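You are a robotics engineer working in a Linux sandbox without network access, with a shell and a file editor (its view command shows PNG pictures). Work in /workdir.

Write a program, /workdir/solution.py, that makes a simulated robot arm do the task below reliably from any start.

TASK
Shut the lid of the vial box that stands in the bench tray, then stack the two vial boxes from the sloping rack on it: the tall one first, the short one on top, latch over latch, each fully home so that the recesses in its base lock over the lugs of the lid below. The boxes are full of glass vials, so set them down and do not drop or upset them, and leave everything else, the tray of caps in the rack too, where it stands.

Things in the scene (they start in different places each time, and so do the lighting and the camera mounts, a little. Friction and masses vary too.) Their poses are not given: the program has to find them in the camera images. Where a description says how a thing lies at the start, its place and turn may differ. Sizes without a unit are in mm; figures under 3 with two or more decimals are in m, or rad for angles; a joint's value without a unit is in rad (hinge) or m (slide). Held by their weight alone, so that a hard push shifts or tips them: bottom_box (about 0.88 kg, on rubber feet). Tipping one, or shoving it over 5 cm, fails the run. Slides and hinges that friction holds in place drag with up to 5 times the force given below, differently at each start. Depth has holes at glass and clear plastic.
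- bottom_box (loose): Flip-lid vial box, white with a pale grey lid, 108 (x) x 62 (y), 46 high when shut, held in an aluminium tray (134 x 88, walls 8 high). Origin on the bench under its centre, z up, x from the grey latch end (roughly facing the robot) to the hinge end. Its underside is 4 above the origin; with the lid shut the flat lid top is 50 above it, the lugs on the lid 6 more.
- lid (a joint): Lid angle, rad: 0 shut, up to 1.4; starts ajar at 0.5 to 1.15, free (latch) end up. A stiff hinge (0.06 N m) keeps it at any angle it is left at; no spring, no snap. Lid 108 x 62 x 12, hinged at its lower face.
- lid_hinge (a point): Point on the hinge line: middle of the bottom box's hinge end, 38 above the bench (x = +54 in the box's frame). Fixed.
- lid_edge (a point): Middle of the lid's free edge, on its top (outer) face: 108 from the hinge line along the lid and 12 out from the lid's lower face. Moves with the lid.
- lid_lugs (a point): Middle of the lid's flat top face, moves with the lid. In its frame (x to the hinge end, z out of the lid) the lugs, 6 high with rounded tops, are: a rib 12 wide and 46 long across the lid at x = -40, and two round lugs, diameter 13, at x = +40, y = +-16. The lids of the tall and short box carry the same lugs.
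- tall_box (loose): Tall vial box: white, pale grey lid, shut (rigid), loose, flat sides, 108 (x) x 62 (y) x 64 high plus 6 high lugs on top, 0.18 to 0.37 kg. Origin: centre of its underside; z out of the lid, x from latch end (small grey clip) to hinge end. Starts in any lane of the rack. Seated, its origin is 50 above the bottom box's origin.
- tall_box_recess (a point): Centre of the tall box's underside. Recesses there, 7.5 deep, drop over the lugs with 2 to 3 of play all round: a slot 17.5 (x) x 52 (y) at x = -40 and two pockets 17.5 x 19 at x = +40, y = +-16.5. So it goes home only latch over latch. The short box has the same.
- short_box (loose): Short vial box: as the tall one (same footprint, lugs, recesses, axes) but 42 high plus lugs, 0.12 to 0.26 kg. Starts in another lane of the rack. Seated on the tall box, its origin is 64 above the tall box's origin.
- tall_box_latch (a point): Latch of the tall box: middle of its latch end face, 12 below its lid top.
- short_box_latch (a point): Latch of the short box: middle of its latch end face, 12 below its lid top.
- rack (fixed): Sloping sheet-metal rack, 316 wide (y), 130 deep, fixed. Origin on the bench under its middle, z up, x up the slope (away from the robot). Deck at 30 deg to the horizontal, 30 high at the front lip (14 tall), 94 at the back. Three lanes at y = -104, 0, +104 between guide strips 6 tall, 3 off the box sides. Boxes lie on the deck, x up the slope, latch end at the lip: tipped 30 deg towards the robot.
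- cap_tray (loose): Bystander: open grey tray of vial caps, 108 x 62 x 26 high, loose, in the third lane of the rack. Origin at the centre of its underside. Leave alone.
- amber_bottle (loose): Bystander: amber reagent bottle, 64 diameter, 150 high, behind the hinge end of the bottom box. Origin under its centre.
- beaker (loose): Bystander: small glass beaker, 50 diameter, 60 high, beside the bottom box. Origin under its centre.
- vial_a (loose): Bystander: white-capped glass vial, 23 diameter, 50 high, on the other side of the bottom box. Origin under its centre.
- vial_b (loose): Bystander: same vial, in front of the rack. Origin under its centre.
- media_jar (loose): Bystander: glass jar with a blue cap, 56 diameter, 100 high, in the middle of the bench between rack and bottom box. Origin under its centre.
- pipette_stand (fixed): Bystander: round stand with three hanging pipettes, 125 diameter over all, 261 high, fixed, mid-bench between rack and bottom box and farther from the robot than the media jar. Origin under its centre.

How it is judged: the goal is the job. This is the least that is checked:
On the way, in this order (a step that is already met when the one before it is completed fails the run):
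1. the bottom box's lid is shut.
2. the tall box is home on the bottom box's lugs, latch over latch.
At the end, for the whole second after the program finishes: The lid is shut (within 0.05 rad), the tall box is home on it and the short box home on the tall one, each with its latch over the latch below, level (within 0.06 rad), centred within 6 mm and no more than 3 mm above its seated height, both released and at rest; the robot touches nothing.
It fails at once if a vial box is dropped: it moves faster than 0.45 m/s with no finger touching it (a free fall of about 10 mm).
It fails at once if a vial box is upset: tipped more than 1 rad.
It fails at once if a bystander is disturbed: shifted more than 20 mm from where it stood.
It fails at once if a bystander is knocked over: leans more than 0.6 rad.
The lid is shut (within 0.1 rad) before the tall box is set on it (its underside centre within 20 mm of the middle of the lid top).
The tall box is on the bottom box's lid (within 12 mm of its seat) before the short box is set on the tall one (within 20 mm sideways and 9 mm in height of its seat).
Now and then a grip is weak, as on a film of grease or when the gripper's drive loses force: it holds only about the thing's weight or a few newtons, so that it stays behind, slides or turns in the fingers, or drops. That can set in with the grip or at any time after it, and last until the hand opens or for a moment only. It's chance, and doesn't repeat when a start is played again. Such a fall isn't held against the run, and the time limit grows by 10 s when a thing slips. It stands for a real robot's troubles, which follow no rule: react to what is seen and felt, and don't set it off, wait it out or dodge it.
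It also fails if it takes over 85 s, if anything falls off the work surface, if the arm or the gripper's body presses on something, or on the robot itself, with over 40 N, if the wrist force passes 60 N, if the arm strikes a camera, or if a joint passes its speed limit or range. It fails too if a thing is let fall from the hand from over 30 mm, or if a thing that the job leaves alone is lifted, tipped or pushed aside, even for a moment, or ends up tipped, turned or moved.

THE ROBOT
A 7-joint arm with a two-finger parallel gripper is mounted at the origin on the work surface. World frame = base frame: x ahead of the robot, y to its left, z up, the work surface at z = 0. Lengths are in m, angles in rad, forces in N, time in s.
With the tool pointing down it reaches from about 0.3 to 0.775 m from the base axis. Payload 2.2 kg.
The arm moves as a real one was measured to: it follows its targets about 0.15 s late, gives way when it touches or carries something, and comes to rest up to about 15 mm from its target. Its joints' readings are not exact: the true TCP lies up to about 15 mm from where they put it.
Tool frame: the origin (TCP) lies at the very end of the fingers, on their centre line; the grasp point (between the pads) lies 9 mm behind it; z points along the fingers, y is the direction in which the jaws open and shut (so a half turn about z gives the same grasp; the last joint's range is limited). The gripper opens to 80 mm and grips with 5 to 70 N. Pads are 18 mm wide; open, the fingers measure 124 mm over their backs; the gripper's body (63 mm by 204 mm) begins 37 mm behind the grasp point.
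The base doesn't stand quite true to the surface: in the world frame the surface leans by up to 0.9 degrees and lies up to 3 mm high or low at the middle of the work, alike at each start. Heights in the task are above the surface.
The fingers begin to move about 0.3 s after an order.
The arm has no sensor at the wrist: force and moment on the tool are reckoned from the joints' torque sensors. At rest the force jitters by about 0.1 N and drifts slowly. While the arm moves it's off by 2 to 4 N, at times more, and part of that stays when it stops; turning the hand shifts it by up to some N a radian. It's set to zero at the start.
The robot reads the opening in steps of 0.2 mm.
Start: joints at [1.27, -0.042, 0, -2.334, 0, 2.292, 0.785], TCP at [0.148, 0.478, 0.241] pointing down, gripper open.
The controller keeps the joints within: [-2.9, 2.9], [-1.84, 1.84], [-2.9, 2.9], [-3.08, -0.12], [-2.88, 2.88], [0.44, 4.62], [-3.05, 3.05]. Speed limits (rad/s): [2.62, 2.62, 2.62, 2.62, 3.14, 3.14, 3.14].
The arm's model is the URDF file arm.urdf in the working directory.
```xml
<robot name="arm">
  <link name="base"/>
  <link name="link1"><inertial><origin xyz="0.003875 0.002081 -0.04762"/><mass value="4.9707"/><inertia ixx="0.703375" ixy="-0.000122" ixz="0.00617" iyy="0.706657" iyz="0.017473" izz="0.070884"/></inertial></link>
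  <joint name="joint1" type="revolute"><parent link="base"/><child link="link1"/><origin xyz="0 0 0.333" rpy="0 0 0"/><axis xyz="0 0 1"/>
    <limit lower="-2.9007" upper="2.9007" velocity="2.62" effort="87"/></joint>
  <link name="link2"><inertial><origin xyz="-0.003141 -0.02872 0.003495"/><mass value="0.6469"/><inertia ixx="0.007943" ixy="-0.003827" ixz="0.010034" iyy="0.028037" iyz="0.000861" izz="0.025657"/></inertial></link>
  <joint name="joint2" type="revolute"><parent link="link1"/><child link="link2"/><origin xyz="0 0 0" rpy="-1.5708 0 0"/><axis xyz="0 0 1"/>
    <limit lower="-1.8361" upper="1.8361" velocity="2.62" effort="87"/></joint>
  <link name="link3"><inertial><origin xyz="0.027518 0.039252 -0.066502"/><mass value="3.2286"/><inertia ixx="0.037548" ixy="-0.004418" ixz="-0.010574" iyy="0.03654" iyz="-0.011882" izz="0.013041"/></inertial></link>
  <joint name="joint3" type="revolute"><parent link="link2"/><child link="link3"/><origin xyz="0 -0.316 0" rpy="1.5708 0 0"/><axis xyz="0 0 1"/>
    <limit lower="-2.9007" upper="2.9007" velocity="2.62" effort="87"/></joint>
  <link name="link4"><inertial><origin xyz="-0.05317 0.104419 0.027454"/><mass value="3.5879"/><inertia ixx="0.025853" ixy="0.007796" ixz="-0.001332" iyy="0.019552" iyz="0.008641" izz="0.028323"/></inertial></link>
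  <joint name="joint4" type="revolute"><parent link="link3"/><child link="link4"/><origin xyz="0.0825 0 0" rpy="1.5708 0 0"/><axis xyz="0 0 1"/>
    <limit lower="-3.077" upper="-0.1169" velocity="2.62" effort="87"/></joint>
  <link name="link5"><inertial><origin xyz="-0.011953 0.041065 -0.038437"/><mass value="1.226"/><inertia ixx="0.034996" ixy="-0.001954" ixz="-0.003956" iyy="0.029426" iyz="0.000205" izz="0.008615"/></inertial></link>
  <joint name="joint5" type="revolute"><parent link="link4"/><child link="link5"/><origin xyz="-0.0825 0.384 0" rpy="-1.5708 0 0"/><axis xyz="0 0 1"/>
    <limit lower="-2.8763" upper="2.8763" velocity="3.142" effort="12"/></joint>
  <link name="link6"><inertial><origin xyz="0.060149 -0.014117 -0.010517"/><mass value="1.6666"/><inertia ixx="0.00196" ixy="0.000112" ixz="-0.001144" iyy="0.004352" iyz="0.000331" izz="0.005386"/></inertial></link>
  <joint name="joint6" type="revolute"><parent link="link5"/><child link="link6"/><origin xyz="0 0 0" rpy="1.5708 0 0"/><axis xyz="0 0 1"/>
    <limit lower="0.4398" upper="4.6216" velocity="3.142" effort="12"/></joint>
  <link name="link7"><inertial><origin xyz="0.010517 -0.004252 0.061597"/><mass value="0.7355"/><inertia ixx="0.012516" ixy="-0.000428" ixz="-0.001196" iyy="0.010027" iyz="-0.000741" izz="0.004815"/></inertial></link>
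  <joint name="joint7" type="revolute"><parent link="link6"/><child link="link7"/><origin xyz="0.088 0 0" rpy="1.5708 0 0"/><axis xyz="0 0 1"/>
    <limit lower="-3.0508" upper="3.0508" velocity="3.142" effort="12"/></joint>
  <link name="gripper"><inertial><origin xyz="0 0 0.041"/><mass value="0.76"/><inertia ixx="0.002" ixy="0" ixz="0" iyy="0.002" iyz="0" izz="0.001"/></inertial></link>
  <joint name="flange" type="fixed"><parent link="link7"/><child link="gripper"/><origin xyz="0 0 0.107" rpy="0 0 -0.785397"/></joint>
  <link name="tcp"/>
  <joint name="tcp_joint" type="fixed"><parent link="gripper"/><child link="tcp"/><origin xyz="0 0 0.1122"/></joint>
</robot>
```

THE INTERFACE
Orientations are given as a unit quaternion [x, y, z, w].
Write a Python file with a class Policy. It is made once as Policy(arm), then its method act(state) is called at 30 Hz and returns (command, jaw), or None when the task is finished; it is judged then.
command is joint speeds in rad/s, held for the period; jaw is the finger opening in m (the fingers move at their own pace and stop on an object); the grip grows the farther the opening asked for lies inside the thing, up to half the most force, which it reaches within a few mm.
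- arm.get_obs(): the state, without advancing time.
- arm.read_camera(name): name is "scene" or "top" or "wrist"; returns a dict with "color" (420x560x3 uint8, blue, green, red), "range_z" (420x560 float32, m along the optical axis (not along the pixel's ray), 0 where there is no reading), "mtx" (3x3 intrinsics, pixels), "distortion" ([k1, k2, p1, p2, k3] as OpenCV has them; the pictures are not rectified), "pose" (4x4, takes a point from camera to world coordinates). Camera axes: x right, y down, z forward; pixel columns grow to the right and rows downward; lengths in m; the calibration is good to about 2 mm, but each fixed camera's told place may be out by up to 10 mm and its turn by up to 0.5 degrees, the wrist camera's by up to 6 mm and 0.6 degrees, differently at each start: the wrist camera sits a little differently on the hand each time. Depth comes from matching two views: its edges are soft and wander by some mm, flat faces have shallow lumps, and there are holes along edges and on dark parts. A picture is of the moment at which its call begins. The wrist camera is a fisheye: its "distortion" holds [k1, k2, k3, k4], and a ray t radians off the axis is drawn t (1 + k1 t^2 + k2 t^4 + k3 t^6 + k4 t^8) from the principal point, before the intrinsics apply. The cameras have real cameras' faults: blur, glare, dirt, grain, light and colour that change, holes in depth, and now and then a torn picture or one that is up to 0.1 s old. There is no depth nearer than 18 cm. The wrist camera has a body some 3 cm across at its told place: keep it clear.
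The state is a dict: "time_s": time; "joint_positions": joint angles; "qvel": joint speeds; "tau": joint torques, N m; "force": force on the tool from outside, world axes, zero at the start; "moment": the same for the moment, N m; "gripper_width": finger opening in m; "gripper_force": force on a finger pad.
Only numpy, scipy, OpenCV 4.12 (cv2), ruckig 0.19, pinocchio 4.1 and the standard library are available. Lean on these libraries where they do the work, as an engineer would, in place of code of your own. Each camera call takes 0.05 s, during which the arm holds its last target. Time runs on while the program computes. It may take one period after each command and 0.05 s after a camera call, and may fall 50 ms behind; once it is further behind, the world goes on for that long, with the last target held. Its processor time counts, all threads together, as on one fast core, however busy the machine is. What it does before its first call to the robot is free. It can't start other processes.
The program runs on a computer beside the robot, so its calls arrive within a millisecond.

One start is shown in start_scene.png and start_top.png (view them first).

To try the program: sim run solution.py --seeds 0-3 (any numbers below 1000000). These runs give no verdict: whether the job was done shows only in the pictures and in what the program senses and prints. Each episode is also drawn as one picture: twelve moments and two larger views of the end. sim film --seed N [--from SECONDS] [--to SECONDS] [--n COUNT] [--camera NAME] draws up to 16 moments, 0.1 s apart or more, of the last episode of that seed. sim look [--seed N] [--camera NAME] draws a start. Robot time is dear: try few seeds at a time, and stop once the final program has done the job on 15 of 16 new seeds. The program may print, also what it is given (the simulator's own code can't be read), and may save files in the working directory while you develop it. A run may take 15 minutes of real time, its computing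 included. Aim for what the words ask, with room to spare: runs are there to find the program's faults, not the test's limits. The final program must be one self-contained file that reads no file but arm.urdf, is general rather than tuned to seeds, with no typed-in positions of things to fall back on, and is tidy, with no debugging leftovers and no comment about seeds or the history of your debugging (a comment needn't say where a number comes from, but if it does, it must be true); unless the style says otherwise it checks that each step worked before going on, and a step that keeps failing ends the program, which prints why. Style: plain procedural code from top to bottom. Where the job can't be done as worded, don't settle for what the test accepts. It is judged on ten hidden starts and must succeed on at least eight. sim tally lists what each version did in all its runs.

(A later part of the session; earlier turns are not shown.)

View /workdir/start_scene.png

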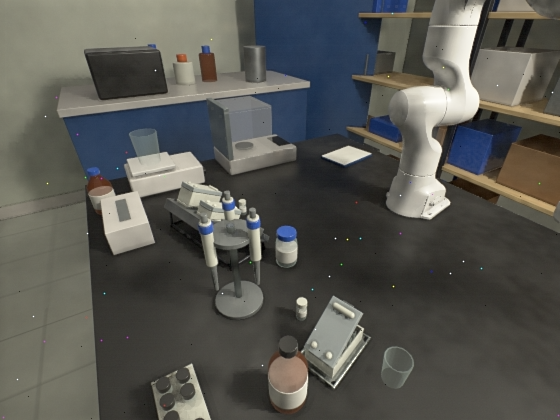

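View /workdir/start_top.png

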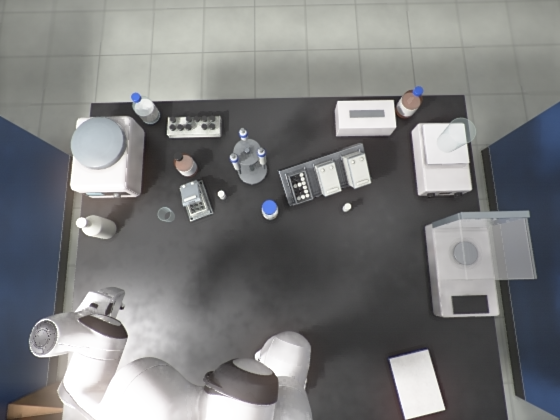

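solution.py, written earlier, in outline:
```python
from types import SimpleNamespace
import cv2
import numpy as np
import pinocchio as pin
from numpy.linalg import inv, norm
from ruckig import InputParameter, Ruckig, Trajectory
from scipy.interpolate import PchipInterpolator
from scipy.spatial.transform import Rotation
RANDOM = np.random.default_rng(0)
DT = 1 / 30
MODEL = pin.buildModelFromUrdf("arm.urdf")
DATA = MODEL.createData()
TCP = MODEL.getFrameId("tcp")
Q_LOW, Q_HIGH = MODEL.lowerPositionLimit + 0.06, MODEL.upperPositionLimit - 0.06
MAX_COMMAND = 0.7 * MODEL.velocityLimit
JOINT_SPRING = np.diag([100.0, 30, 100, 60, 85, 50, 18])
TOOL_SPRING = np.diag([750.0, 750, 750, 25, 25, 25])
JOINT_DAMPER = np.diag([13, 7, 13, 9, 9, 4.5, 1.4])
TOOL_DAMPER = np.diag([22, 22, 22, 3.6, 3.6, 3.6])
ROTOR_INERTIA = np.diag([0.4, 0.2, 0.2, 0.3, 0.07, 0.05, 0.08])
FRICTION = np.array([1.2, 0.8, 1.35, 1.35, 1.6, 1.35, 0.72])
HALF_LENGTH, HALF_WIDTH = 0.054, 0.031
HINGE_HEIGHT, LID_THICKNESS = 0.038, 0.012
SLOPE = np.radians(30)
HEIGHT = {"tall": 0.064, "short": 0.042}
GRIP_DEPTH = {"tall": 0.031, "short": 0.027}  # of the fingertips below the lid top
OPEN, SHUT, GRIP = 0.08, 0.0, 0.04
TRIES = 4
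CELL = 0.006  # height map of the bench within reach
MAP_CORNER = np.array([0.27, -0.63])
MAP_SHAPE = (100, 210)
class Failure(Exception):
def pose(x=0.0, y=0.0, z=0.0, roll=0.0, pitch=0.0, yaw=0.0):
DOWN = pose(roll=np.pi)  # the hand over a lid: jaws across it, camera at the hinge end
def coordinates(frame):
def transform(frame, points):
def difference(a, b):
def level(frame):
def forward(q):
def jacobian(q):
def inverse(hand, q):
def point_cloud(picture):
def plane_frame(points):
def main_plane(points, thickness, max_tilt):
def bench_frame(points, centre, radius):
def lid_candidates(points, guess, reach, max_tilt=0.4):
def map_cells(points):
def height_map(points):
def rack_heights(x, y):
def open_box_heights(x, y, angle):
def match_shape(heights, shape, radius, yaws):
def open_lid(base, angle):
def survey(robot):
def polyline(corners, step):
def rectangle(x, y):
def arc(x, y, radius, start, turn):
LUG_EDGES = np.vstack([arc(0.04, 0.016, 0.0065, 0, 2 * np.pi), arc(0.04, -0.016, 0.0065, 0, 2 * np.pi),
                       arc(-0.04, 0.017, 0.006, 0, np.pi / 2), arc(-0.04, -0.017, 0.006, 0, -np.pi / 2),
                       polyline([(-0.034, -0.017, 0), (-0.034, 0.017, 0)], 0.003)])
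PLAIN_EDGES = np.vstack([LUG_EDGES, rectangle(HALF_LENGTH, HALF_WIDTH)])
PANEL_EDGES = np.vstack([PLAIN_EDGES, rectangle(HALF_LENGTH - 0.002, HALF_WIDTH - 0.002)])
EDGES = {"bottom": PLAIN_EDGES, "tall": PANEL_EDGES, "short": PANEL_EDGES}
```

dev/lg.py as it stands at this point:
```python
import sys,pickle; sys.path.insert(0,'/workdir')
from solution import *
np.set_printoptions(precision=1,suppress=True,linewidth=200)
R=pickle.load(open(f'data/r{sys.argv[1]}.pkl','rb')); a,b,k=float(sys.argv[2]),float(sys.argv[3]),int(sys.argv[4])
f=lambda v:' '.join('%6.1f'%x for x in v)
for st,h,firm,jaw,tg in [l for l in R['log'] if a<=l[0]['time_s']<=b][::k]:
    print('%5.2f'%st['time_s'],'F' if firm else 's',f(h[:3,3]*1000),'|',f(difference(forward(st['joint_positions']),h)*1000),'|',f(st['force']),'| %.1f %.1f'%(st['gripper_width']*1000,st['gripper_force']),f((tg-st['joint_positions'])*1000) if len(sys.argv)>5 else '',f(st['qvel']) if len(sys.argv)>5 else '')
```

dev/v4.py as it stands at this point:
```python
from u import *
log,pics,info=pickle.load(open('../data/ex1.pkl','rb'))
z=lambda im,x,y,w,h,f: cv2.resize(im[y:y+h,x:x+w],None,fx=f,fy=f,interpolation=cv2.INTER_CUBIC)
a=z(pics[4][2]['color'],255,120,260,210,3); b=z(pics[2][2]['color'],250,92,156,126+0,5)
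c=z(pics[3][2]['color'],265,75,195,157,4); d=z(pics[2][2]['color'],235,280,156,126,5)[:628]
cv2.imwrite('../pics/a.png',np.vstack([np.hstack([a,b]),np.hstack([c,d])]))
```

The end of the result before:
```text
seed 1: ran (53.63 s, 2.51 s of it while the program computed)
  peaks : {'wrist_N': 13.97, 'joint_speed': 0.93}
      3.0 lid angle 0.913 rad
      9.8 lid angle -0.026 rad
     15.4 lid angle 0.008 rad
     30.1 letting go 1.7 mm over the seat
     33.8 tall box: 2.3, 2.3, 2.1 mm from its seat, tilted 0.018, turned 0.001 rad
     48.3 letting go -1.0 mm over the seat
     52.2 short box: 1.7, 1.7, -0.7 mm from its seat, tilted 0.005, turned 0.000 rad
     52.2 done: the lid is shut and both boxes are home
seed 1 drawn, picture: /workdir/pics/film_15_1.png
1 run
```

View /workdir/pics/film_15_1.png

```bash
cd /workdir; cat > dev/fits.py <<'E'
import sys,pickle; sys.path.insert(0,'/workdir')
from solution import *
R=pickle.load(open(f'data/r{sys.argv[1]}.pkl','rb')); f=lambda v:' '.join('%7.1f'%x for x in v)
sel=[int(a) for a in sys.argv[2:]]; ims=[]
for i,(t,p,E,g,T,s,sp) in enumerate(R['fits']):
    held=len(E)==len(HELD_EDGES)
    print(i,'%5.1f'%t,'held' if held else '    ','%.2f'%s,f(coordinates(DOWN@R['mount']@T if held else p['pose']@T)*1000),'| d',f(coordinates(inv(g)@T)*1000),'dist %.0f'%(norm(T[:3,3])*1000))
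    if i in sel:
        uv=project(p,transform(T,E[:,:3])); c=(uv.min(0)+uv.max(0))/2; k=min(4,440/np.ptp(uv,axis=0).max())
        A=np.array([[k,0,260-k*c[0]],[0,k,260-k*c[1]]]); im=cv2.warpAffine(p['color'],A,(520,520),flags=cv2.INTER_CUBIC)
        for u in uv@A[:,:2].T+A[:,2]: cv2.circle(im,tuple(u.round().astype(int)),1,(0,0,255),-1)
        cv2.putText(im,str(i),(5,20),0,.7,(0,255,0),2); ims.append(im)
if ims:
    while len(ims)%3: ims.append(ims[0]*0)
    cv2.imwrite('pics/a.png',np.vstack([np.hstack(ims[k:k+3]) for k in range(0,len(ims),3)]))
E
python3 dev/fits.py 1 2 3 5 6 10 11 12 13 18; python3 dev/lg.py 1 0 34 5
```

View /workdir/pics/a.png

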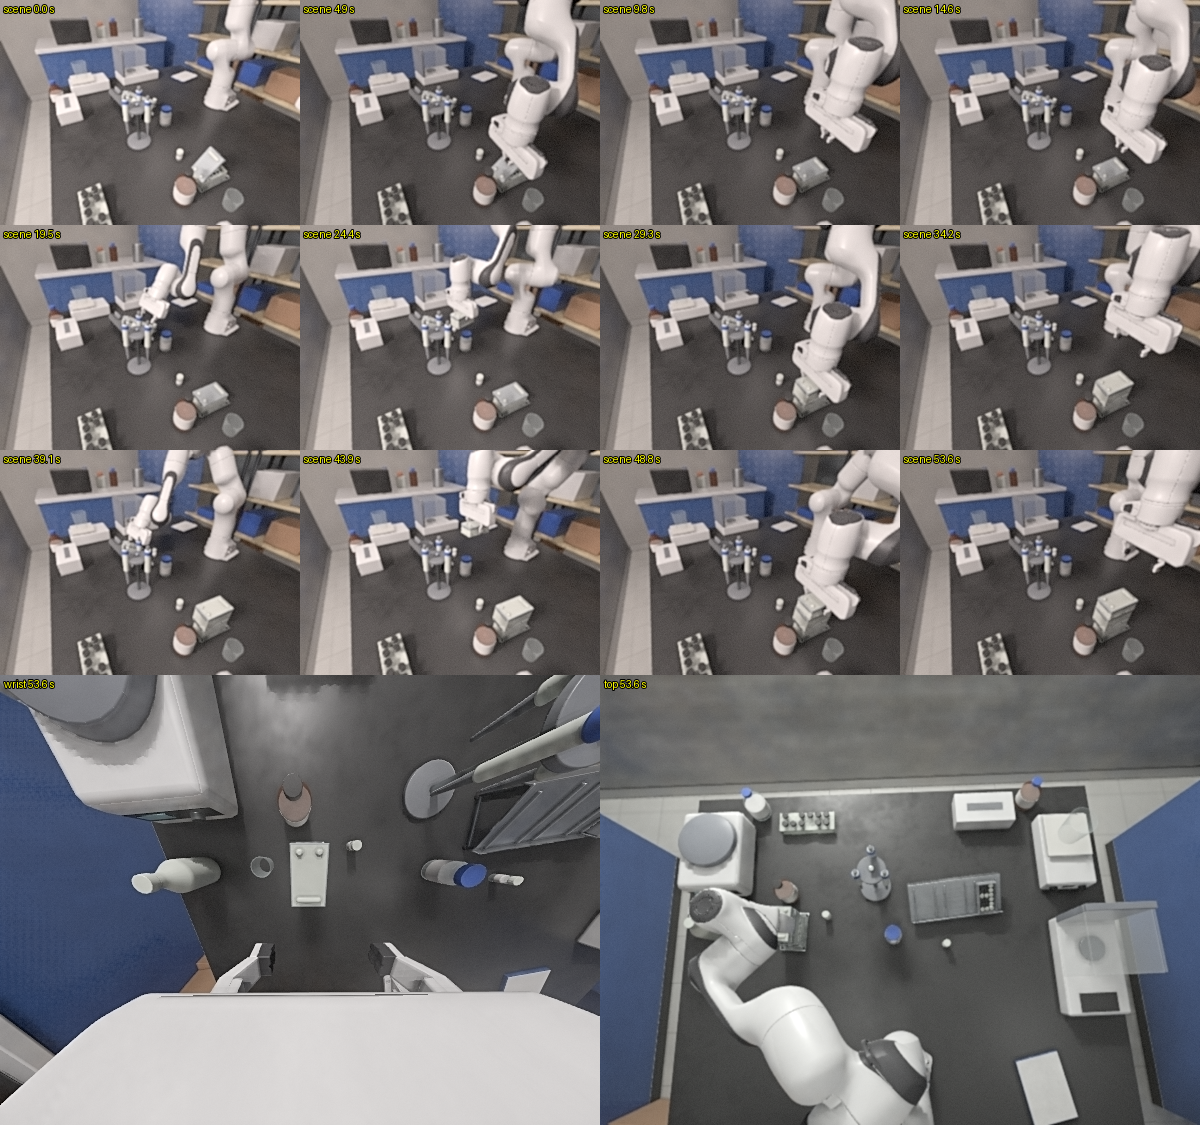

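```text
0   0.1      1.88   144.4   477.3   240.1 -3139.7     3.2  1273.8 | d    -1.2    -3.5    -1.1     1.9     1.1    -3.8 dist 121
1   3.0      1.35   475.3   362.2    85.7     3.1   888.5   -68.3 | d     1.2    -0.7    -1.6     7.7    -2.7     1.7 dist 272
2   9.7      1.08   446.1   364.1    54.8    -3.8   -29.8   -64.3 | d     1.7    -2.0     5.3    -5.0    -6.5     6.4 dist 223
3   9.7      1.13   442.7   365.2    46.6     4.9   -48.9   -65.1 | d    -3.7     0.9    -8.2     8.7   -19.1    -0.8 dist 144
4   9.8      1.05   442.4   365.2    47.1    -6.2   -25.4   -63.0 | d    -4.0     0.9    -7.6    -2.4     4.4     1.3 dist 144
5  15.3      1.09   446.1   364.2    55.3    -1.7   -22.8   -62.6 | d     2.2    -2.0     5.7    -2.6    -0.2     2.4 dist 223
6  15.4      1.18   442.3   365.3    48.6    14.2   -16.9   -55.6 | d    -4.1     0.8    -6.6    16.1     5.9     7.0 dist 143
7  15.4      1.18   442.3   365.2    48.4    13.3   -14.6   -56.5 | d    -4.1     0.7    -6.8    15.2     8.1     6.0 dist 143
8  17.8      1.34   475.3  -100.5   117.9   -27.2  -538.3   116.8 | d    -0.2    -0.8     0.7     0.8     3.0   -20.2 dist 230
9  20.0      1.23   475.1   -99.9   116.5   -19.1  -524.7   112.1 | d    -0.8     0.6    -1.1     5.7    13.7    -3.7 dist 144
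10  23.2 held 1.23    -3.8     0.2    28.8    -3.6     0.4    -3.0 | d    -3.3     0.2    -0.7    -3.6    -1.2    -3.0 dist 105
11  27.2 held 1.13    -3.8     0.1    28.5    -8.8    -0.8    -0.0 | d    -0.1    -0.1    -0.2    -5.1    -1.2     3.0 dist 105
12  33.6      1.17   445.8   367.4   117.3     1.5   -30.9   -55.3 | d     0.6     0.6     3.5     0.3    -7.3     1.3 dist 225
13  33.7      1.25   443.7   366.5   114.6     1.9   -29.4   -56.0 | d    -2.2    -1.0    -2.7     0.4     1.6    -0.7 dist 139
14  33.8      1.25   443.7   366.5   114.5     3.2   -29.3   -56.0 | d    -2.2    -1.1    -2.8     1.7     1.6    -0.7 dist 139
15  36.4      1.40   494.7  -205.7    98.8   -29.0  -535.7   113.8 | d    -0.3     0.4     1.1     1.8     1.7     1.0 dist 228
16  38.4      1.22   494.8  -204.6    97.8   -19.6  -519.8   112.5 | d    -0.4     1.1    -0.9     8.7    15.9    -0.6 dist 144
17  42.0 held 1.21    -3.0     0.2    25.9    -2.2    -7.4    -0.8 | d    -2.6     0.2    -0.9    -2.2    -8.4    -0.8 dist 106
18  46.0 held 1.15    -3.0    -0.0    25.8    -0.2    -8.8     4.0 | d     0.1    -0.2    -0.2     2.0    -1.4     4.7 dist 106
19  52.1      1.27   445.9   369.5   156.8     0.3   -23.5   -58.6 | d     0.4     0.3     2.3    -0.4    -4.1    -2.6 dist 230
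20  52.2      1.25   444.2   368.1   155.7     0.4   -25.2   -57.0 | d    -1.6    -1.5    -1.1     0.1    -1.7     1.6 dist 142
21  52.2      1.26   444.3   368.0   155.8     1.9   -24.8   -55.6 | d    -1.6    -1.5    -1.0     1.7    -1.3     3.0 dist 143
 0.74 F  148.1  477.4  239.0 |    0.0    0.0    0.0    0.1   -0.0   -0.0 |   -0.1   -0.1   -0.0 | 80.5 0.0  
 0.91 F  150.1  476.7  239.1 |   -2.0    0.7   -0.1   -0.0   -0.0    9.3 |   -0.2    0.2   -0.1 | 80.5 0.0  
 1.07 F  163.8  472.1  240.0 |   -8.9    3.1   -1.0   -0.2    0.1   42.4 |   -2.1    1.7   -0.3 | 79.3 0.0  
 1.24 F  194.4  461.8  241.9 |  -13.6    6.0   -1.2    3.1   -1.3   71.3 |   -1.5    1.6   -1.5 | 64.8 0.0  
 1.41 F  241.5  446.0  245.0 |  -21.3    7.8   -1.4    4.1   -1.8   98.2 |   -3.0    0.7   -0.6 | 48.2 0.0  
 1.57 F  298.6  426.8  248.6 |  -22.9    7.5   -2.7    0.9   -0.8  105.2 |   -3.1    0.9   -0.6 | 31.5 0.0  
 1.74 F  356.1  407.4  252.4 |  -21.7    6.6   -2.3   -1.4    1.7   99.5 |   -3.8   -0.3   -0.4 | 14.8 0.0  
 1.91 F  405.5  390.8  255.5 |  -17.7    5.5   -1.4   -1.8    0.7   77.2 |   -3.6    0.2    0.7 | 1.2 0.0  
 2.08 F  438.7  379.7  257.7 |  -10.0    2.9   -0.2   -0.9   -0.1   46.2 |   -3.5    0.3   -0.6 | 0.5 0.0  
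 2.24 F  454.9  374.2  258.7 |   -3.7    1.4    0.6   -0.8   -1.7   17.8 |   -3.6    1.4    0.3 | 0.5 0.0  
 2.41 F  458.0  373.2  258.9 |   -0.6    1.1    0.9    0.7   -1.7    2.4 |   -4.5    2.0   -0.6 | 0.5 0.0  
 2.58 F  458.0  373.2  258.9 |   -1.2    1.9    0.6    0.4   -1.2    5.0 |   -5.1    1.8   -0.6 | 0.5 0.0  
 2.74 F  458.0  373.2  258.9 |    0.1    0.1    0.4    0.8   -0.3    2.9 |   -4.9    1.8   -0.9 | 0.5 0.0  
 3.08 F  458.5  373.0  257.8 |   -0.9    0.8    1.2    0.4    0.3   -0.1 |   -5.1    1.8    0.1 | 0.5 0.0  
 3.25 F  463.7  370.8  246.4 |   -5.2   -0.8    7.6   -5.7    9.5  -12.6 |   -3.4    1.6    1.0 | 0.5 0.0  
 3.42 F  474.3  366.5  219.8 |   -7.1    0.2   13.6   -3.9    9.6  -15.4 |   -4.0    2.0    2.0 | 0.5 0.0  
 3.58 F  483.1  362.9  187.8 |   -3.2    0.2   12.5   -1.2    3.5   -8.1 |   -3.8    1.6    0.4 | 0.5 0.0  
 3.75 F  486.3  361.6  155.3 |    0.5   -0.1   12.9    0.1   -0.5    0.0 |   -2.9    1.4    0.5 | 0.5 0.0  
 3.92 F  486.3  361.6  125.0 |   -0.1    0.3   11.2    1.6    0.1    4.1 |   -3.3    1.0    0.9 | 0.5 0.0  
 4.08 F  486.3  361.6  108.4 |   -0.0    0.2    2.1    1.7   -0.2    1.7 |   -3.2    1.8   -1.4 | 0.5 0.0  
 4.25 F  486.3  361.6  105.8 |    0.1    0.3   -1.6    1.6   -0.2    0.7 |   -4.4   -0.0    0.4 | 0.5 0.0  
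 4.42 F  485.1  361.7  105.4 |    2.7    1.3    0.5    3.8   -3.7    0.6 |   -5.0    0.7   -0.9 | 0.5 0.0  
 4.58 F  477.5  362.2  102.2 |    5.7   -0.2    0.9   -1.3    2.2   -1.7 |   -2.5    0.7    0.7 | 0.5 0.0  
 4.75 F  468.8  362.8   97.3 |    3.3    0.4    1.4   -2.8    2.4   -0.3 |   -0.7    0.6    0.8 | 0.5 0.8  
 4.92 F  460.9  363.4   91.2 |    5.5   -0.4    4.0    2.5   -3.1   -1.3 |   -0.7    1.3    2.1 | 0.5 0.9  
 5.08 F  453.8  363.9   84.1 |    1.8   -0.1    3.4   -0.1   -0.4    0.2 |   -1.1    2.0    1.1 | 0.5 0.8  
 5.25 F  447.9  364.3   76.1 |    1.4   -0.9    5.4    1.2   -0.9   -0.3 |   -1.0    2.9    2.3 | 0.5 0.8  
 5.42 F  443.0  364.7   67.4 |    0.4   -0.7    5.1   -0.4    0.5    0.2 |   -1.9    0.9    3.1 | 0.5 0.9  
 5.58 F  439.5  364.9   58.1 |   -0.7   -0.4    3.6   -2.1    3.2    0.6 |   -4.4    0.4    3.4 | 0.5 0.9  
 5.75 F  438.0  365.0   52.6 |   -1.3   -0.3    0.4   -2.4    3.8    0.5 |   -5.0    0.9    3.6 | 0.5 1.0  
 5.92 s  437.9  365.0   52.3 |   -0.9   -0.1   -1.0   -0.9    2.1    0.5 |   -4.4    0.6    1.0 | 0.5 0.0  
 6.08 s  437.9  365.0   47.2 |    0.6    0.7    5.0    0.8   -0.3   -0.1 |   -4.2    0.5    1.3 | 0.5 0.0  
 6.25 s  437.9  365.0   39.2 |    0.2    0.3   10.8   -1.3    2.1    0.1 |  -10.4   -2.1   11.0 | 0.5 5.1  
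 6.42 s  437.9  365.0   36.4 |    0.2    0.3   13.6   -1.4    2.1    0.2 |  -11.0   -2.0   12.3 | 0.5 6.0  
 6.58 s  437.9  365.0   36.4 |    0.2    0.3   13.5   -1.4    2.1    0.1 |  -10.4   -1.7   13.0 | 0.5 6.3  
 6.75 s  437.9  365.0   36.4 |    0.1    0.3   13.5   -1.5    2.1    0.2 |  -10.4   -1.7   13.0 | 0.5 6.3  
 6.92 s  438.0  365.1   38.7 |    0.1    0.3   11.2   -1.2    1.8    0.1 |  -10.4   -1.7   13.0 | 0.5 6.3  
 7.08 s  438.0  365.2   46.7 |    0.1    0.1    3.5   -0.1    0.2   -0.0 |   -9.5   -1.6    7.8 | 0.5 3.7  
 7.25 s  438.1  365.3   49.9 |    0.1    0.1    0.3    0.3   -0.4    0.0 |   -9.5   -1.5    6.6 | 0.5 3.1  
 7.42 F  438.4  365.3   51.1 |   -0.2    0.1   -0.8    0.3   -0.3    0.0 |   -9.1   -1.4    5.6 | 0.5 2.6  
 7.58 F  441.1  365.0   60.4 |    0.1    0.8   -8.0    3.2   -3.7   -2.6 |   -4.8    0.8   -1.1 | 0.5 0.0  
 7.75 F  444.3  364.6   71.9 |    1.4    0.2   -8.2    4.3   -6.0   -3.8 |   -2.7   -0.4   -0.7 | 0.5 0.0  
 7.92 F  445.2  364.5   74.9 |    1.7    0.9    1.2    2.2   -4.8   -1.7 |   -4.0    0.0   -0.9 | 0.5 0.0  
 8.08 F  445.2  364.5   74.9 |   -0.7   -1.2    0.1   -2.5    0.7   -0.4 |   -3.5    1.5    0.4 | 0.5 0.0  
 8.35 F  445.0  364.5   75.4 |    0.3   -0.5    0.3   -1.3   -0.8   -0.0 |   -4.2    0.4    0.2 | 0.5 0.0  
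 8.52 F  442.4  364.7   84.0 |    2.9    0.1   -6.6    0.2   -2.5    1.0 |   -3.9    0.4   -1.1 | 0.5 0.0  
 8.68 F  434.8  365.3  108.8 |    5.2    2.2  -14.7    1.0   -1.3    5.7 |   -2.6    0.6   -2.6 | 0.5 0.0  
 8.85 F  424.8  366.0  141.5 |    4.3    0.3  -13.6   -1.3    1.6    3.6 |   -2.9    1.5   -0.6 | 0.5 0.0  
 9.02 F  416.5  366.6  168.8 |    0.7   -1.4   -7.9   -2.5    2.6    2.5 |   -3.3   -0.9   -1.0 | 0.5 0.0  
 9.18 F  413.0  366.8  180.1 |   -0.8   -1.2   -0.8   -1.2    1.9    0.4 |   -2.9    0.8    0.1 | 0.5 0.0  
 9.35 F  412.7  366.9  181.2 |   -0.9   -0.8   -0.2   -0.8    1.4    0.1 |   -3.3    1.8   -0.7 | 0.5 0.0  
 9.85 F  412.7  366.9  181.1 |   -0.8   -0.7   -0.0   -0.6    1.2    0.1 |   -3.5    1.1   -0.7 | 0.5 0.0  
10.02 F  414.7  366.8  177.5 |   -2.9   -0.8    2.9   -1.7    2.0   -0.7 |   -3.9    1.3    0.1 | 0.5 0.0  
10.18 F  423.9  366.3  159.7 |   -6.6   -1.7   11.1   -3.9    2.8   -6.4 |   -3.4    1.1    2.2 | 0.5 0.0  
10.35 F  434.6  365.7  129.8 |   -3.8   -1.1   13.7   -1.4    0.7   -4.7 |   -3.6   -0.0    2.0 | 0.5 0.0  
10.52 F  436.9  365.6   97.5 |    1.4    0.6   11.9    1.1   -0.9   -1.0 |   -2.3    1.4    1.0 | 0.5 0.0  
10.68 F  436.9  365.6   71.0 |   -0.4    0.8    8.6    2.5    0.4    1.2 |   -4.0    0.4    0.7 | 0.5 0.0  
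10.85 F  436.9  365.6   60.8 |    0.1    0.9    0.4    2.3    0.2    2.3 |   -3.0    1.5    0.4 | 0.5 0.0  
11.02 F  436.9  365.6   60.1 |    0.1    0.9   -0.9    1.6   -0.2    1.6 |   -2.5    1.4    0.4 | 0.5 0.0  
11.18 F  436.0  365.6   57.1 |    0.9    0.7    2.3    1.3   -0.5    1.1 |   -2.5    1.5    0.8 | 0.5 0.0  
11.35 F  435.1  365.7   53.6 |   -0.1   -1.0    1.6   -2.2    2.5   -0.2 |   -2.7    0.9    0.4 | 0.5 0.0  
11.52 s  435.1  365.7   53.0 |   -0.1   -0.7    0.1   -0.8    1.1   -0.2 |   -2.7    0.1    1.6 | 0.5 0.0  
11.68 s  435.1  365.7   46.7 |   -0.6   -0.5    5.7   -1.6    2.0    0.2 |   -3.2   -0.1    0.9 | 0.5 0.0  
11.85 s  435.1  365.7   39.1 |   -1.2   -0.9   11.0   -3.5    4.5   -0.0 |   -7.3   -3.8    9.9 | 0.5 4.7  
12.02 s  435.1  365.7   37.5 |   -1.2   -0.9   12.5   -3.5    4.5   -0.0 |   -7.3   -3.7   10.4 | 0.5 5.1  
12.18 s  435.1  365.7   37.5 |   -1.2   -0.9   12.4   -3.6    4.5    0.0 |   -7.1   -3.7   11.2 | 0.5 5.6  
12.35 s  435.0  365.7   37.6 |   -1.2   -0.9   12.4   -3.6    4.6   -0.0 |   -7.1   -3.7   11.2 | 0.5 5.5  
12.52 s  434.7  365.4   41.1 |   -0.9   -0.7    8.8   -2.7    3.3   -0.0 |   -7.1   -3.6   11.3 | 0.5 5.5  
12.68 s  434.0  364.9   48.5 |   -0.1   -0.1    1.7   -0.3    0.3    0.1 |   -6.6   -3.0    6.4 | 0.5 3.0  
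12.85 F  433.8  364.8   50.0 |    0.1    0.1    0.2    0.2   -0.3    0.1 |   -6.6   -2.9    6.2 | 0.5 2.9  
13.02 F  434.5  364.8   52.2 |   -0.5    0.1   -1.8    0.2   -0.2    0.1 |   -3.9   -0.3    0.8 | 0.5 0.2  
13.18 F  438.1  365.0   63.1 |    0.5    1.4   -7.7    4.6   -5.4   -3.3 |   -4.6    1.0   -1.7 | 0.5 0.0  
13.35 F  441.7  365.1   73.9 |    0.8   -0.0   -4.6    2.9   -4.7   -4.0 |   -3.3   -0.0   -0.5 | 0.5 0.0  
13.52 F  442.3  365.2   76.0 |    1.2    0.7    2.7    0.8   -3.2   -1.5 |   -2.6    2.0    0.8 | 0.5 0.0  
13.68 F  442.3  365.2   76.0 |   -1.4   -1.4   -0.5   -4.1    2.7   -0.3 |   -3.1    1.1   -0.3 | 0.5 0.0  
13.95 F  442.3  365.2   76.0 |   -0.4   -0.7    0.3   -2.7    0.9    0.2 |   -3.3    1.3   -1.5 | 0.5 0.0  
14.12 F  441.7  365.2   78.2 |    0.2   -0.7   -1.9   -2.6    0.9    0.2 |   -3.0    1.4   -1.2 | 0.5 0.0  
14.28 F  437.1  365.5   93.2 |    5.3    1.6   -9.8    4.0   -5.7    1.6 |   -4.5    0.3   -2.8 | 0.5 0.0  
14.45 F  428.1  366.0  122.8 |    5.6    2.3  -14.8    1.7   -2.8    6.4 |   -3.6    1.5   -2.6 | 0.5 0.0  
14.62 F  418.3  366.6  154.9 |    3.4   -0.5  -11.6   -0.6    1.6    3.4 |   -3.6    0.6   -1.5 | 0.5 0.0  
14.78 F  411.7  367.0  176.4 |   -0.6   -1.3   -4.8   -2.1    2.1    1.5 |   -3.7    0.4   -0.7 | 0.5 0.0  
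14.95 F  410.0  367.1  182.2 |   -0.4   -1.5   -0.1   -1.2    1.2    0.4 |   -4.3    1.3   -0.5 | 0.5 0.0  
15.12 F  410.0  367.1  182.3 |   -0.8   -0.8   -0.1   -0.9    1.0    0.6 |   -4.3   -0.1   -0.6 | 0.5 0.0  
15.53 F  409.9  366.6  182.3 |   -0.7   -0.3   -0.1   -0.8    1.5    0.3 |   -3.9   -0.0   -0.9 | 0.5 0.0  
15.69 F  409.2  357.7  182.9 |   -0.3    6.7   -1.0   -1.0   11.1   -5.6 |   -3.7    2.2   -0.6 | 0.5 0.0  
15.86 F  407.2  330.6  184.8 |    1.6   16.0   -1.5    1.0   18.0  -11.0 |   -4.5    3.3   -0.2 | 9.6 0.0  
16.02 F  403.6  284.2  188.0 |    2.4   22.0   -1.0    2.3   22.9  -13.0 |   -3.6    2.8   -0.1 | 26.1 0.0  
16.19 F  398.9  222.2  192.2 |    1.4   25.7   -1.3    2.8   25.2  -12.7 |   -3.9    2.6   -0.4 | 42.8 0.0  
16.36 F  393.8  155.9  196.7 |    0.4   24.3   -2.4    1.7   25.0  -12.1 |   -4.2    2.3   -0.4 | 59.5 0.0  
16.52 F  388.7   89.5  201.3 |    0.1   25.1   -3.0    0.6   26.6  -12.6 |   -3.6    3.0   -1.1 | 76.0 0.0  
16.69 F  383.7   23.6  205.8 |    0.8   24.6   -3.1   -0.7   28.2  -14.7 |   -3.2    1.4   -1.2 | 79.8 0.0  
16.86 F  379.2  -34.9  209.8 |    0.3   19.1   -2.7   -1.0   23.9  -13.3 |   -3.5    1.7   -1.7 | 80.0 0.0  
17.02 F  376.1  -75.5  212.5 |    4.3    9.1    2.9   -4.8    5.0  -10.2 |   -3.4   -0.1   -0.1 | 80.0 0.0  
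17.19 F  374.5  -96.8  214.0 |    2.0    4.8    1.4   -3.2    5.6    0.0 |   -3.5    2.0   -2.2 | 80.0 0.0  
17.36 F  374.1 -101.8  214.3 |    0.7    1.9    0.3   -1.5    3.2    4.5 |   -3.0    0.7   -2.4 | 80.0 0.0  
17.52 F  374.1 -101.8  214.3 |    0.9    1.3    0.6   -0.2    1.3    3.7 |   -3.3    1.1   -1.8 | 80.0 0.0  
17.89 F  374.5 -101.8  214.0 |    1.0    1.1    0.9   -3.3    1.9    1.6 |   -3.8    1.8   -1.4 | 80.0 0.0  
18.06 F  381.4 -101.8  208.3 |   -5.2    0.1    4.7   -0.8    2.7    2.6 |   -4.7    0.7   -0.3 | 80.0 0.0  
18.23 F  401.4 -101.7  191.6 |  -11.5    1.2   10.2    8.4    0.4    5.7 |   -6.9   -0.8    0.3 | 80.0 0.0  
18.39 F  427.9 -101.5  169.4 |  -11.8  -14.0   12.8   -4.9   -7.3  -26.5 |   -4.7    2.6   -1.7 | 80.0 0.0  
18.56 F  450.3 -101.4  150.8 |   -3.0  -46.9   36.1  -54.4  -63.1  -82.5 |   -5.2    0.4   -2.7 | 80.0 0.0  
18.73 F  460.0 -101.4  142.7 |   -0.2  -61.1   38.9  -33.8  -76.5 -116.1 |   -1.9   -1.4    1.9 | 80.0 0.0  
18.89 F  461.0 -101.4  141.9 |  -17.7  -46.3   -1.5   13.5    1.4  -98.1 |   -9.5   -8.1   -2.6 | 80.0 0.0  
19.06 F  461.0 -101.4  141.9 |   -1.2   19.0   -6.7   40.5    9.5    8.0 |   -3.4    4.0   -3.4 | 80.0 0.0  
19.23 F  461.0 -101.4  141.9 |    0.5    7.3   -1.7    2.5    5.5    4.5 |   -2.7    0.1   -0.4 | 80.0 0.0  
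19.39 F  461.0 -101.4  141.9 |   -1.3    1.2   -2.6   -3.9    6.3    5.3 |   -2.6    0.9   -2.2 | 80.0 0.0  
19.56 F  461.0 -101.4  141.9 |   -0.9    1.0   -2.4   -4.8    5.7    6.3 |   -3.8    0.2   -1.7 | 80.0 0.0  
19.73 F  461.0 -101.4  141.9 |   -0.5    1.4   -1.7   -4.5    4.5    5.4 |   -4.9    0.2   -2.1 | 80.0 0.0  
20.02 F  461.0 -101.4  141.9 |   -0.2    1.4   -0.9   -1.3    2.1    3.7 |   -4.6   -0.5   -2.2 | 80.0 0.0  
20.18 F  462.1 -101.2  139.9 |   -1.2    0.9    1.4   -1.3   -1.1    2.5 |   -4.9    0.1   -1.8 | 80.0 0.0  
20.35 F  467.4 -100.6  130.0 |   -4.1   -2.7    4.6   -3.9   -1.6   -2.2 |   -5.3    0.8   -0.2 | 80.0 0.0  
20.52 F  473.9  -99.9  118.4 |   -3.2    0.2    1.9    4.4   11.2    0.1 |   -4.4    0.3    0.8 | 80.0 0.0  
20.68 F  480.5  -99.4  106.8 |   -3.2    1.7    2.2    3.7    6.0    2.5 |   -5.9   -0.5    0.6 | 80.0 0.0  
20.85 F  487.1  -99.0   95.5 |   -2.7    0.2    3.7    1.8    1.9    1.2 |   -4.9   -0.1   -1.2 | 80.0 0.0  
21.02 F  490.5  -98.8   89.9 |    0.0    1.0    0.6    1.9   -1.5    1.2 |   -3.7    0.0   -0.7 | 80.0 0.0  
21.18 F  490.6  -98.8   89.7 |    1.6    0.1    0.2   -0.1   -4.1    0.6 |   -3.3   -0.3   -1.7 | 80.0 0.0  
21.35 s  490.6  -98.8   89.7 |    1.1    0.2    0.9   -1.0   -3.8   -0.7 |   -4.0    0.5   -1.3 | 80.0 0.0  
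21.52 s  490.6  -98.8   89.7 |    0.3   -1.2    0.9   -2.7   -2.9   -1.6 |   -3.9    1.1   -0.9 | 80.0 0.0  
21.68 s  490.6  -98.8   89.7 |    0.2   -1.2    1.2   -3.4   -2.8   -1.5 |   -3.7    0.8   -0.8 | 73.8 0.0  
21.85 s  490.6  -98.8   89.7 |    0.0   -0.9    1.4   -4.0   -2.5   -1.0 |   -1.5    0.9   -2.2 | 61.7 35.0  
22.02 s  490.6  -98.8   89.7 |   -0.2   -0.8    1.5   -4.2   -2.1   -0.9 |   -1.0    0.4   -3.4 | 61.7 35.0  
22.18 s  490.6  -99.0   90.1 |   -0.3   -0.4    1.3   -3.0   -1.3   -0.6 |   -0.5    0.6   -3.4 | 61.7 35.0  
22.35 F  490.4  -99.5   91.3 |   -0.2    0.2    0.5   -0.4    0.2   -0.1 |   -1.2    0.8   -3.5 | 61.7 35.0  
22.52 F  489.3  -99.6   93.3 |    0.9    0.3   -1.3   -0.3    0.2   -0.2 |   -1.5    0.6   -4.1 | 61.7 35.0  
22.68 F  483.8  -99.9  102.7 |    3.7    0.5   -5.9    1.2   -5.0   -1.8 |   -2.7    1.0   -6.1 | 61.7 35.0  
22.85 F  479.0 -100.3  111.0 |    1.7   -0.6   -3.1   -0.5   -6.2    1.7 |   -3.3    0.6   -5.2 | 61.7 35.0  
23.02 F  478.4 -100.3  112.0 |   -1.6   -1.1    0.3   -2.8    1.0    2.2 |   -4.4    0.6   -4.1 | 61.7 35.0  
23.28 F  478.4 -100.3  112.0 |   -1.7   -0.1   -0.6    1.3    3.2   -2.2 |   -3.2    0.6   -4.2 | 61.7 35.0  
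23.45 F  477.2 -100.4  114.3 |   -0.2   -0.4   -2.7    0.8    2.7   -2.6 |   -3.6    0.2   -4.7 | 61.7 35.0  
23.62 F  469.3 -100.9  128.5 |    7.9    2.4   -7.7    0.8   -7.0    2.1 |   -2.9   -0.5   -7.5 | 61.7 35.0  
23.78 F  449.8 -102.7  136.9 |   10.9    6.5   -3.9   19.7  -63.6    0.1 |   -1.3   -2.8   -2.7 | 61.7 35.0  
23.95 F  422.5 -105.7  142.1 |   20.4    5.6   -5.0   67.8 -189.7  -47.2 |   -7.1   -2.0   -4.8 | 61.7 35.0  
24.12 F  405.5 -107.7  148.6 |   25.0   30.1  -12.5  105.6 -105.9  -42.5 |    2.1   -2.9   -1.2 | 61.7 35.0  
24.28 F  403.3  -99.8  172.7 |   -8.2   53.2  -45.4   16.6  108.1   21.5 |   -3.3    2.0   -8.6 | 61.7 35.0  
24.45 F  402.3  -74.3  219.5 |   -7.4    3.0  -52.5  -68.2   87.5   39.6 |   -1.6   -1.2   -6.7 | 61.7 35.0  
24.62 F  401.6  -38.3  269.4 |   -5.1  -35.2  -33.0  -51.1   57.0    2.1 |   -2.8   -5.0   -2.4 | 61.7 35.0  
24.78 F  400.5    0.8  302.5 |   -6.9  -20.1  -20.3  -46.3   38.7   -0.7 |   -4.3    1.9   -2.7 | 61.7 35.0  
24.95 F  396.0   39.2  306.4 |   -0.8  -20.0   -6.6  -33.6   23.6   -2.1 |   -1.1    0.2   -3.1 | 61.7 35.0  
25.12 F  381.8   85.4  305.4 |    5.5  -27.3   -3.2  -16.9   15.6   -1.1 |   -1.7   -2.8   -2.8 | 61.7 35.0  
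25.28 F  366.7  134.0  303.7 |    3.9  -21.3   -0.4   -8.3    4.3    1.7 |   -2.5    0.1   -2.6 | 61.7 35.0  
25.45 F  360.9  177.7  301.1 |   -1.0  -17.5    0.1    1.0    0.2    0.5 |   -3.7   -0.4   -3.7 | 61.7 35.0  
25.62 F  362.2  222.3  285.6 |   -0.8  -20.8   10.0    4.3    0.0    1.4 |   -3.6   -2.4   -2.3 | 61.7 35.0  
25.78 F  365.7  269.4  255.0 |   -2.1  -18.8   15.3    3.6   -1.2    3.8 |   -3.6   -0.2   -1.8 | 61.7 35.0  
25.95 F  371.4  313.0  216.6 |   -2.4  -16.4   16.0    1.8   -0.8    3.1 |   -2.5    0.3   -2.1 | 61.7 35.0  
26.12 F  379.6  346.9  177.9 |   -2.9  -11.5   15.4    1.7   -0.4    1.6 |   -4.7    0.0   -3.3 | 61.7 35.0  
26.28 F  390.2  365.1  146.3 |   -5.5   -2.3   10.9    2.5    0.4    0.1 |   -4.4    1.0   -3.1 | 61.7 35.0  
26.45 F  411.2  366.4  128.7 |  -11.9    1.0    4.3    1.3   -1.2   -6.6 |   -6.5    1.0   -3.2 | 61.7 35.0  
26.62 F  438.0  365.2  120.7 |   -6.0   -0.4    2.7    3.7   -7.0   -4.8 |   -2.7    0.1   -3.3 | 61.7 35.0  
26.78 F  445.3  364.5  118.7 |    4.2    0.0    0.9    2.1   -6.2   -1.6 |   -3.0   -0.6   -2.7 | 61.7 35.0  
26.95 F  445.5  364.5  118.7 |    0.2    2.0   -0.6    1.4   -1.6    4.2 |   -3.5    0.3   -4.5 | 61.7 35.0  
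27.17 F  445.5  364.5  118.7 |    0.4    0.6   -0.5    0.1   -0.9    2.3 |   -3.2   -0.0   -3.3 | 61.7 35.0  
27.33 F  445.5  364.5  116.4 |   -0.3    0.2    1.7   -1.0   -0.2    2.8 |   -3.0    0.5   -3.7 | 61.7 35.0  
27.50 F  445.4  364.5  105.7 |   -1.6   -1.8    7.0   -7.9    6.1    1.5 |   -3.9    0.7   -2.6 | 61.7 35.0  
27.67 F  445.4  364.5   96.9 |   -1.7   -1.8    2.4   -7.2    6.3   -1.5 |   -3.3    0.4   -2.1 | 61.7 35.0  
27.83 F  445.4  364.5   95.9 |   -0.7   -1.0   -2.3   -3.1    1.9   -2.3 |   -4.2    0.3   -3.0 | 61.7 35.0  
28.00 F  445.4  364.5   95.9 |    1.2    0.6    0.3    0.8   -2.7   -1.5 |   -3.9    1.0   -3.6 | 61.7 35.0  
28.17 F  445.4  364.5   95.9 |    0.9    0.3   -0.0    0.3   -2.0   -1.2 |   -3.1    0.8   -3.9 | 61.7 35.0  
28.33 F  445.4  364.5   95.9 |    0.9    0.3   -0.0    0.2   -2.0   -0.7 |   -2.8    0.6   -4.1 | 61.7 35.0  
28.50 F  445.4  364.5   95.9 |    0.6    0.2   -0.2    0.0   -1.5   -0.7 |   -2.9    0.2   -3.8 | 61.7 35.0  
28.67 F  445.4  364.5   95.4 |    0.5    0.3    0.2    0.0   -1.4   -0.4 |   -3.0    0.1   -3.9 | 61.7 35.0  
28.83 F  445.4  364.6   92.2 |   -0.8   -0.7    1.8   -2.1    1.8   -0.4 |   -2.5    1.0   -3.4 | 61.7 35.0  
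29.00 F  445.5  364.6   88.9 |   -1.5   -1.0    2.1   -3.5    3.6    0.0 |   -2.3    1.5   -2.2 | 61.7 35.0  
29.17 F  445.5  364.7   86.0 |   -1.2   -0.8    0.9   -1.4    1.4    0.1 |   -2.6    1.8   -2.7 | 61.7 35.0  
29.33 s  445.5  364.7   85.4 |    0.3    0.5    1.7    1.3   -2.0    0.1 |   -4.9    0.0   -3.1 | 61.7 35.0  
29.50 s  445.6  364.7   79.9 |    0.4    0.6    6.0    0.5   -1.0    0.1 |   -3.7    1.0    1.8 | 61.7 35.0  
29.67 s  445.7  364.8   74.4 |    0.9    1.1   11.3    0.9   -1.5    0.2 |   -4.5   -0.8    6.8 | 61.7 35.0  
29.83 s  445.7  364.8   73.9 |    0.9    1.0   11.8    0.9   -1.5    0.2 |   -4.7   -0.9    6.7 | 61.7 35.0  
30.00 s  445.7  364.8   73.9 |    0.9    1.0   11.8    0.9   -1.4    0.2 |   -4.7   -0.9    7.2 | 61.7 35.0  
30.17 s  445.7  364.9   74.4 |    0.8    1.0   11.3    0.9   -1.4    0.2 |   -4.8   -0.9    7.3 | 61.7 35.0  
30.33 s  446.2  365.4   80.5 |    0.6    0.6    5.4    0.8   -1.1    0.1 |   -4.7   -0.3    1.9 | 61.7 35.0  
30.50 s  446.5  365.8   85.5 |    0.6    0.4    0.7    0.9   -1.1   -0.0 |   -3.3    1.3   -2.4 | 61.7 35.0  
30.67 F  446.5  365.9   85.6 |    0.7    0.5    0.6    1.1   -1.4   -0.1 |   -3.8    1.3   -3.1 | 61.7 35.0  
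30.83 F  446.5  365.9   85.6 |    0.4    0.4    0.4    0.7   -0.9    0.1 |   -2.9    1.5   -1.2 | 61.7 35.0  
31.00 F  446.5  365.9   85.6 |    0.4    0.4    0.4    0.8   -0.9    0.1 |   -3.1    1.2    0.3 | 67.9 0.0  
31.17 F  446.5  365.8   85.8 |    0.5    0.4    0.3    0.8   -0.9   -0.0 |   -3.2    1.3    0.2 | 79.3 0.0  
31.33 F  445.9  365.6   91.9 |    1.6    1.1   -4.1    3.8   -3.3    0.3 |   -3.8    0.2   -1.6 | 80.0 0.0  
31.50 F  443.9  365.0  110.6 |    2.1    2.6   -9.7    9.3   -5.9    3.2 |   -3.6   -0.3   -2.3 | 80.0 0.0  
31.67 F  441.8  364.4  130.7 |    0.7    1.3   -6.6    7.1    0.6    4.2 |   -2.9    1.4   -1.9 | 80.0 0.0  
31.83 F  440.9  364.1  139.8 |   -0.9   -0.1    0.6    1.5    2.6    2.3 |   -3.2    1.0    0.4 | 80.0 0.0  
32.00 F  440.8  364.1  140.4 |   -1.3   -0.5    0.3   -0.7    3.5    1.4 |   -3.3    1.2   -0.6 | 80.0 0.0  
32.27 F  440.8  364.1  140.4 |   -1.3   -0.6   -0.1   -1.8    3.4    0.4 |   -3.4    0.7   -0.1 | 80.0 0.0  
32.43 F  439.7  364.1  144.2 |   -0.1   -0.6   -3.8   -1.8    3.0    0.6 |   -3.8    1.1   -0.4 | 80.0 0.0  
32.60 F  434.2  364.1  162.7 |    5.7    1.3  -11.9    5.2   -5.3   -1.7 |   -3.2   -0.4   -2.1 | 80.0 0.0  
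32.77 F  425.0  364.2  193.9 |    5.2    1.7  -14.2    1.9   -2.0   -0.9 |   -3.5    1.7   -2.4 | 80.0 0.0  
32.93 F  415.7  364.3  225.1 |    3.0   -1.2  -10.3   -0.6    0.9   -1.0 |   -4.1    0.7   -0.5 | 80.0 0.0  
33.10 F  410.3  364.4  243.3 |   -0.2   -0.8   -3.9   -1.0    1.5   -0.3 |   -3.9    0.8   -1.4 | 80.0 0.0  
33.27 F  409.3  364.4  246.9 |   -0.8   -0.8   -0.4    0.0    0.4   -0.0 |   -3.3    0.7   -0.6 | 80.0 0.0  
33.43 F  409.2  364.4  246.9 |   -0.4   -0.5    0.2    1.0   -0.7   -0.0 |   -3.7    0.3   -1.1 | 80.0 0.0  
33.96 F  409.2  363.2  246.8 |   -0.4    0.7    0.3    1.1    0.3   -0.5 |   -3.9    0.3   -1.3 | 80.0 0.0
```

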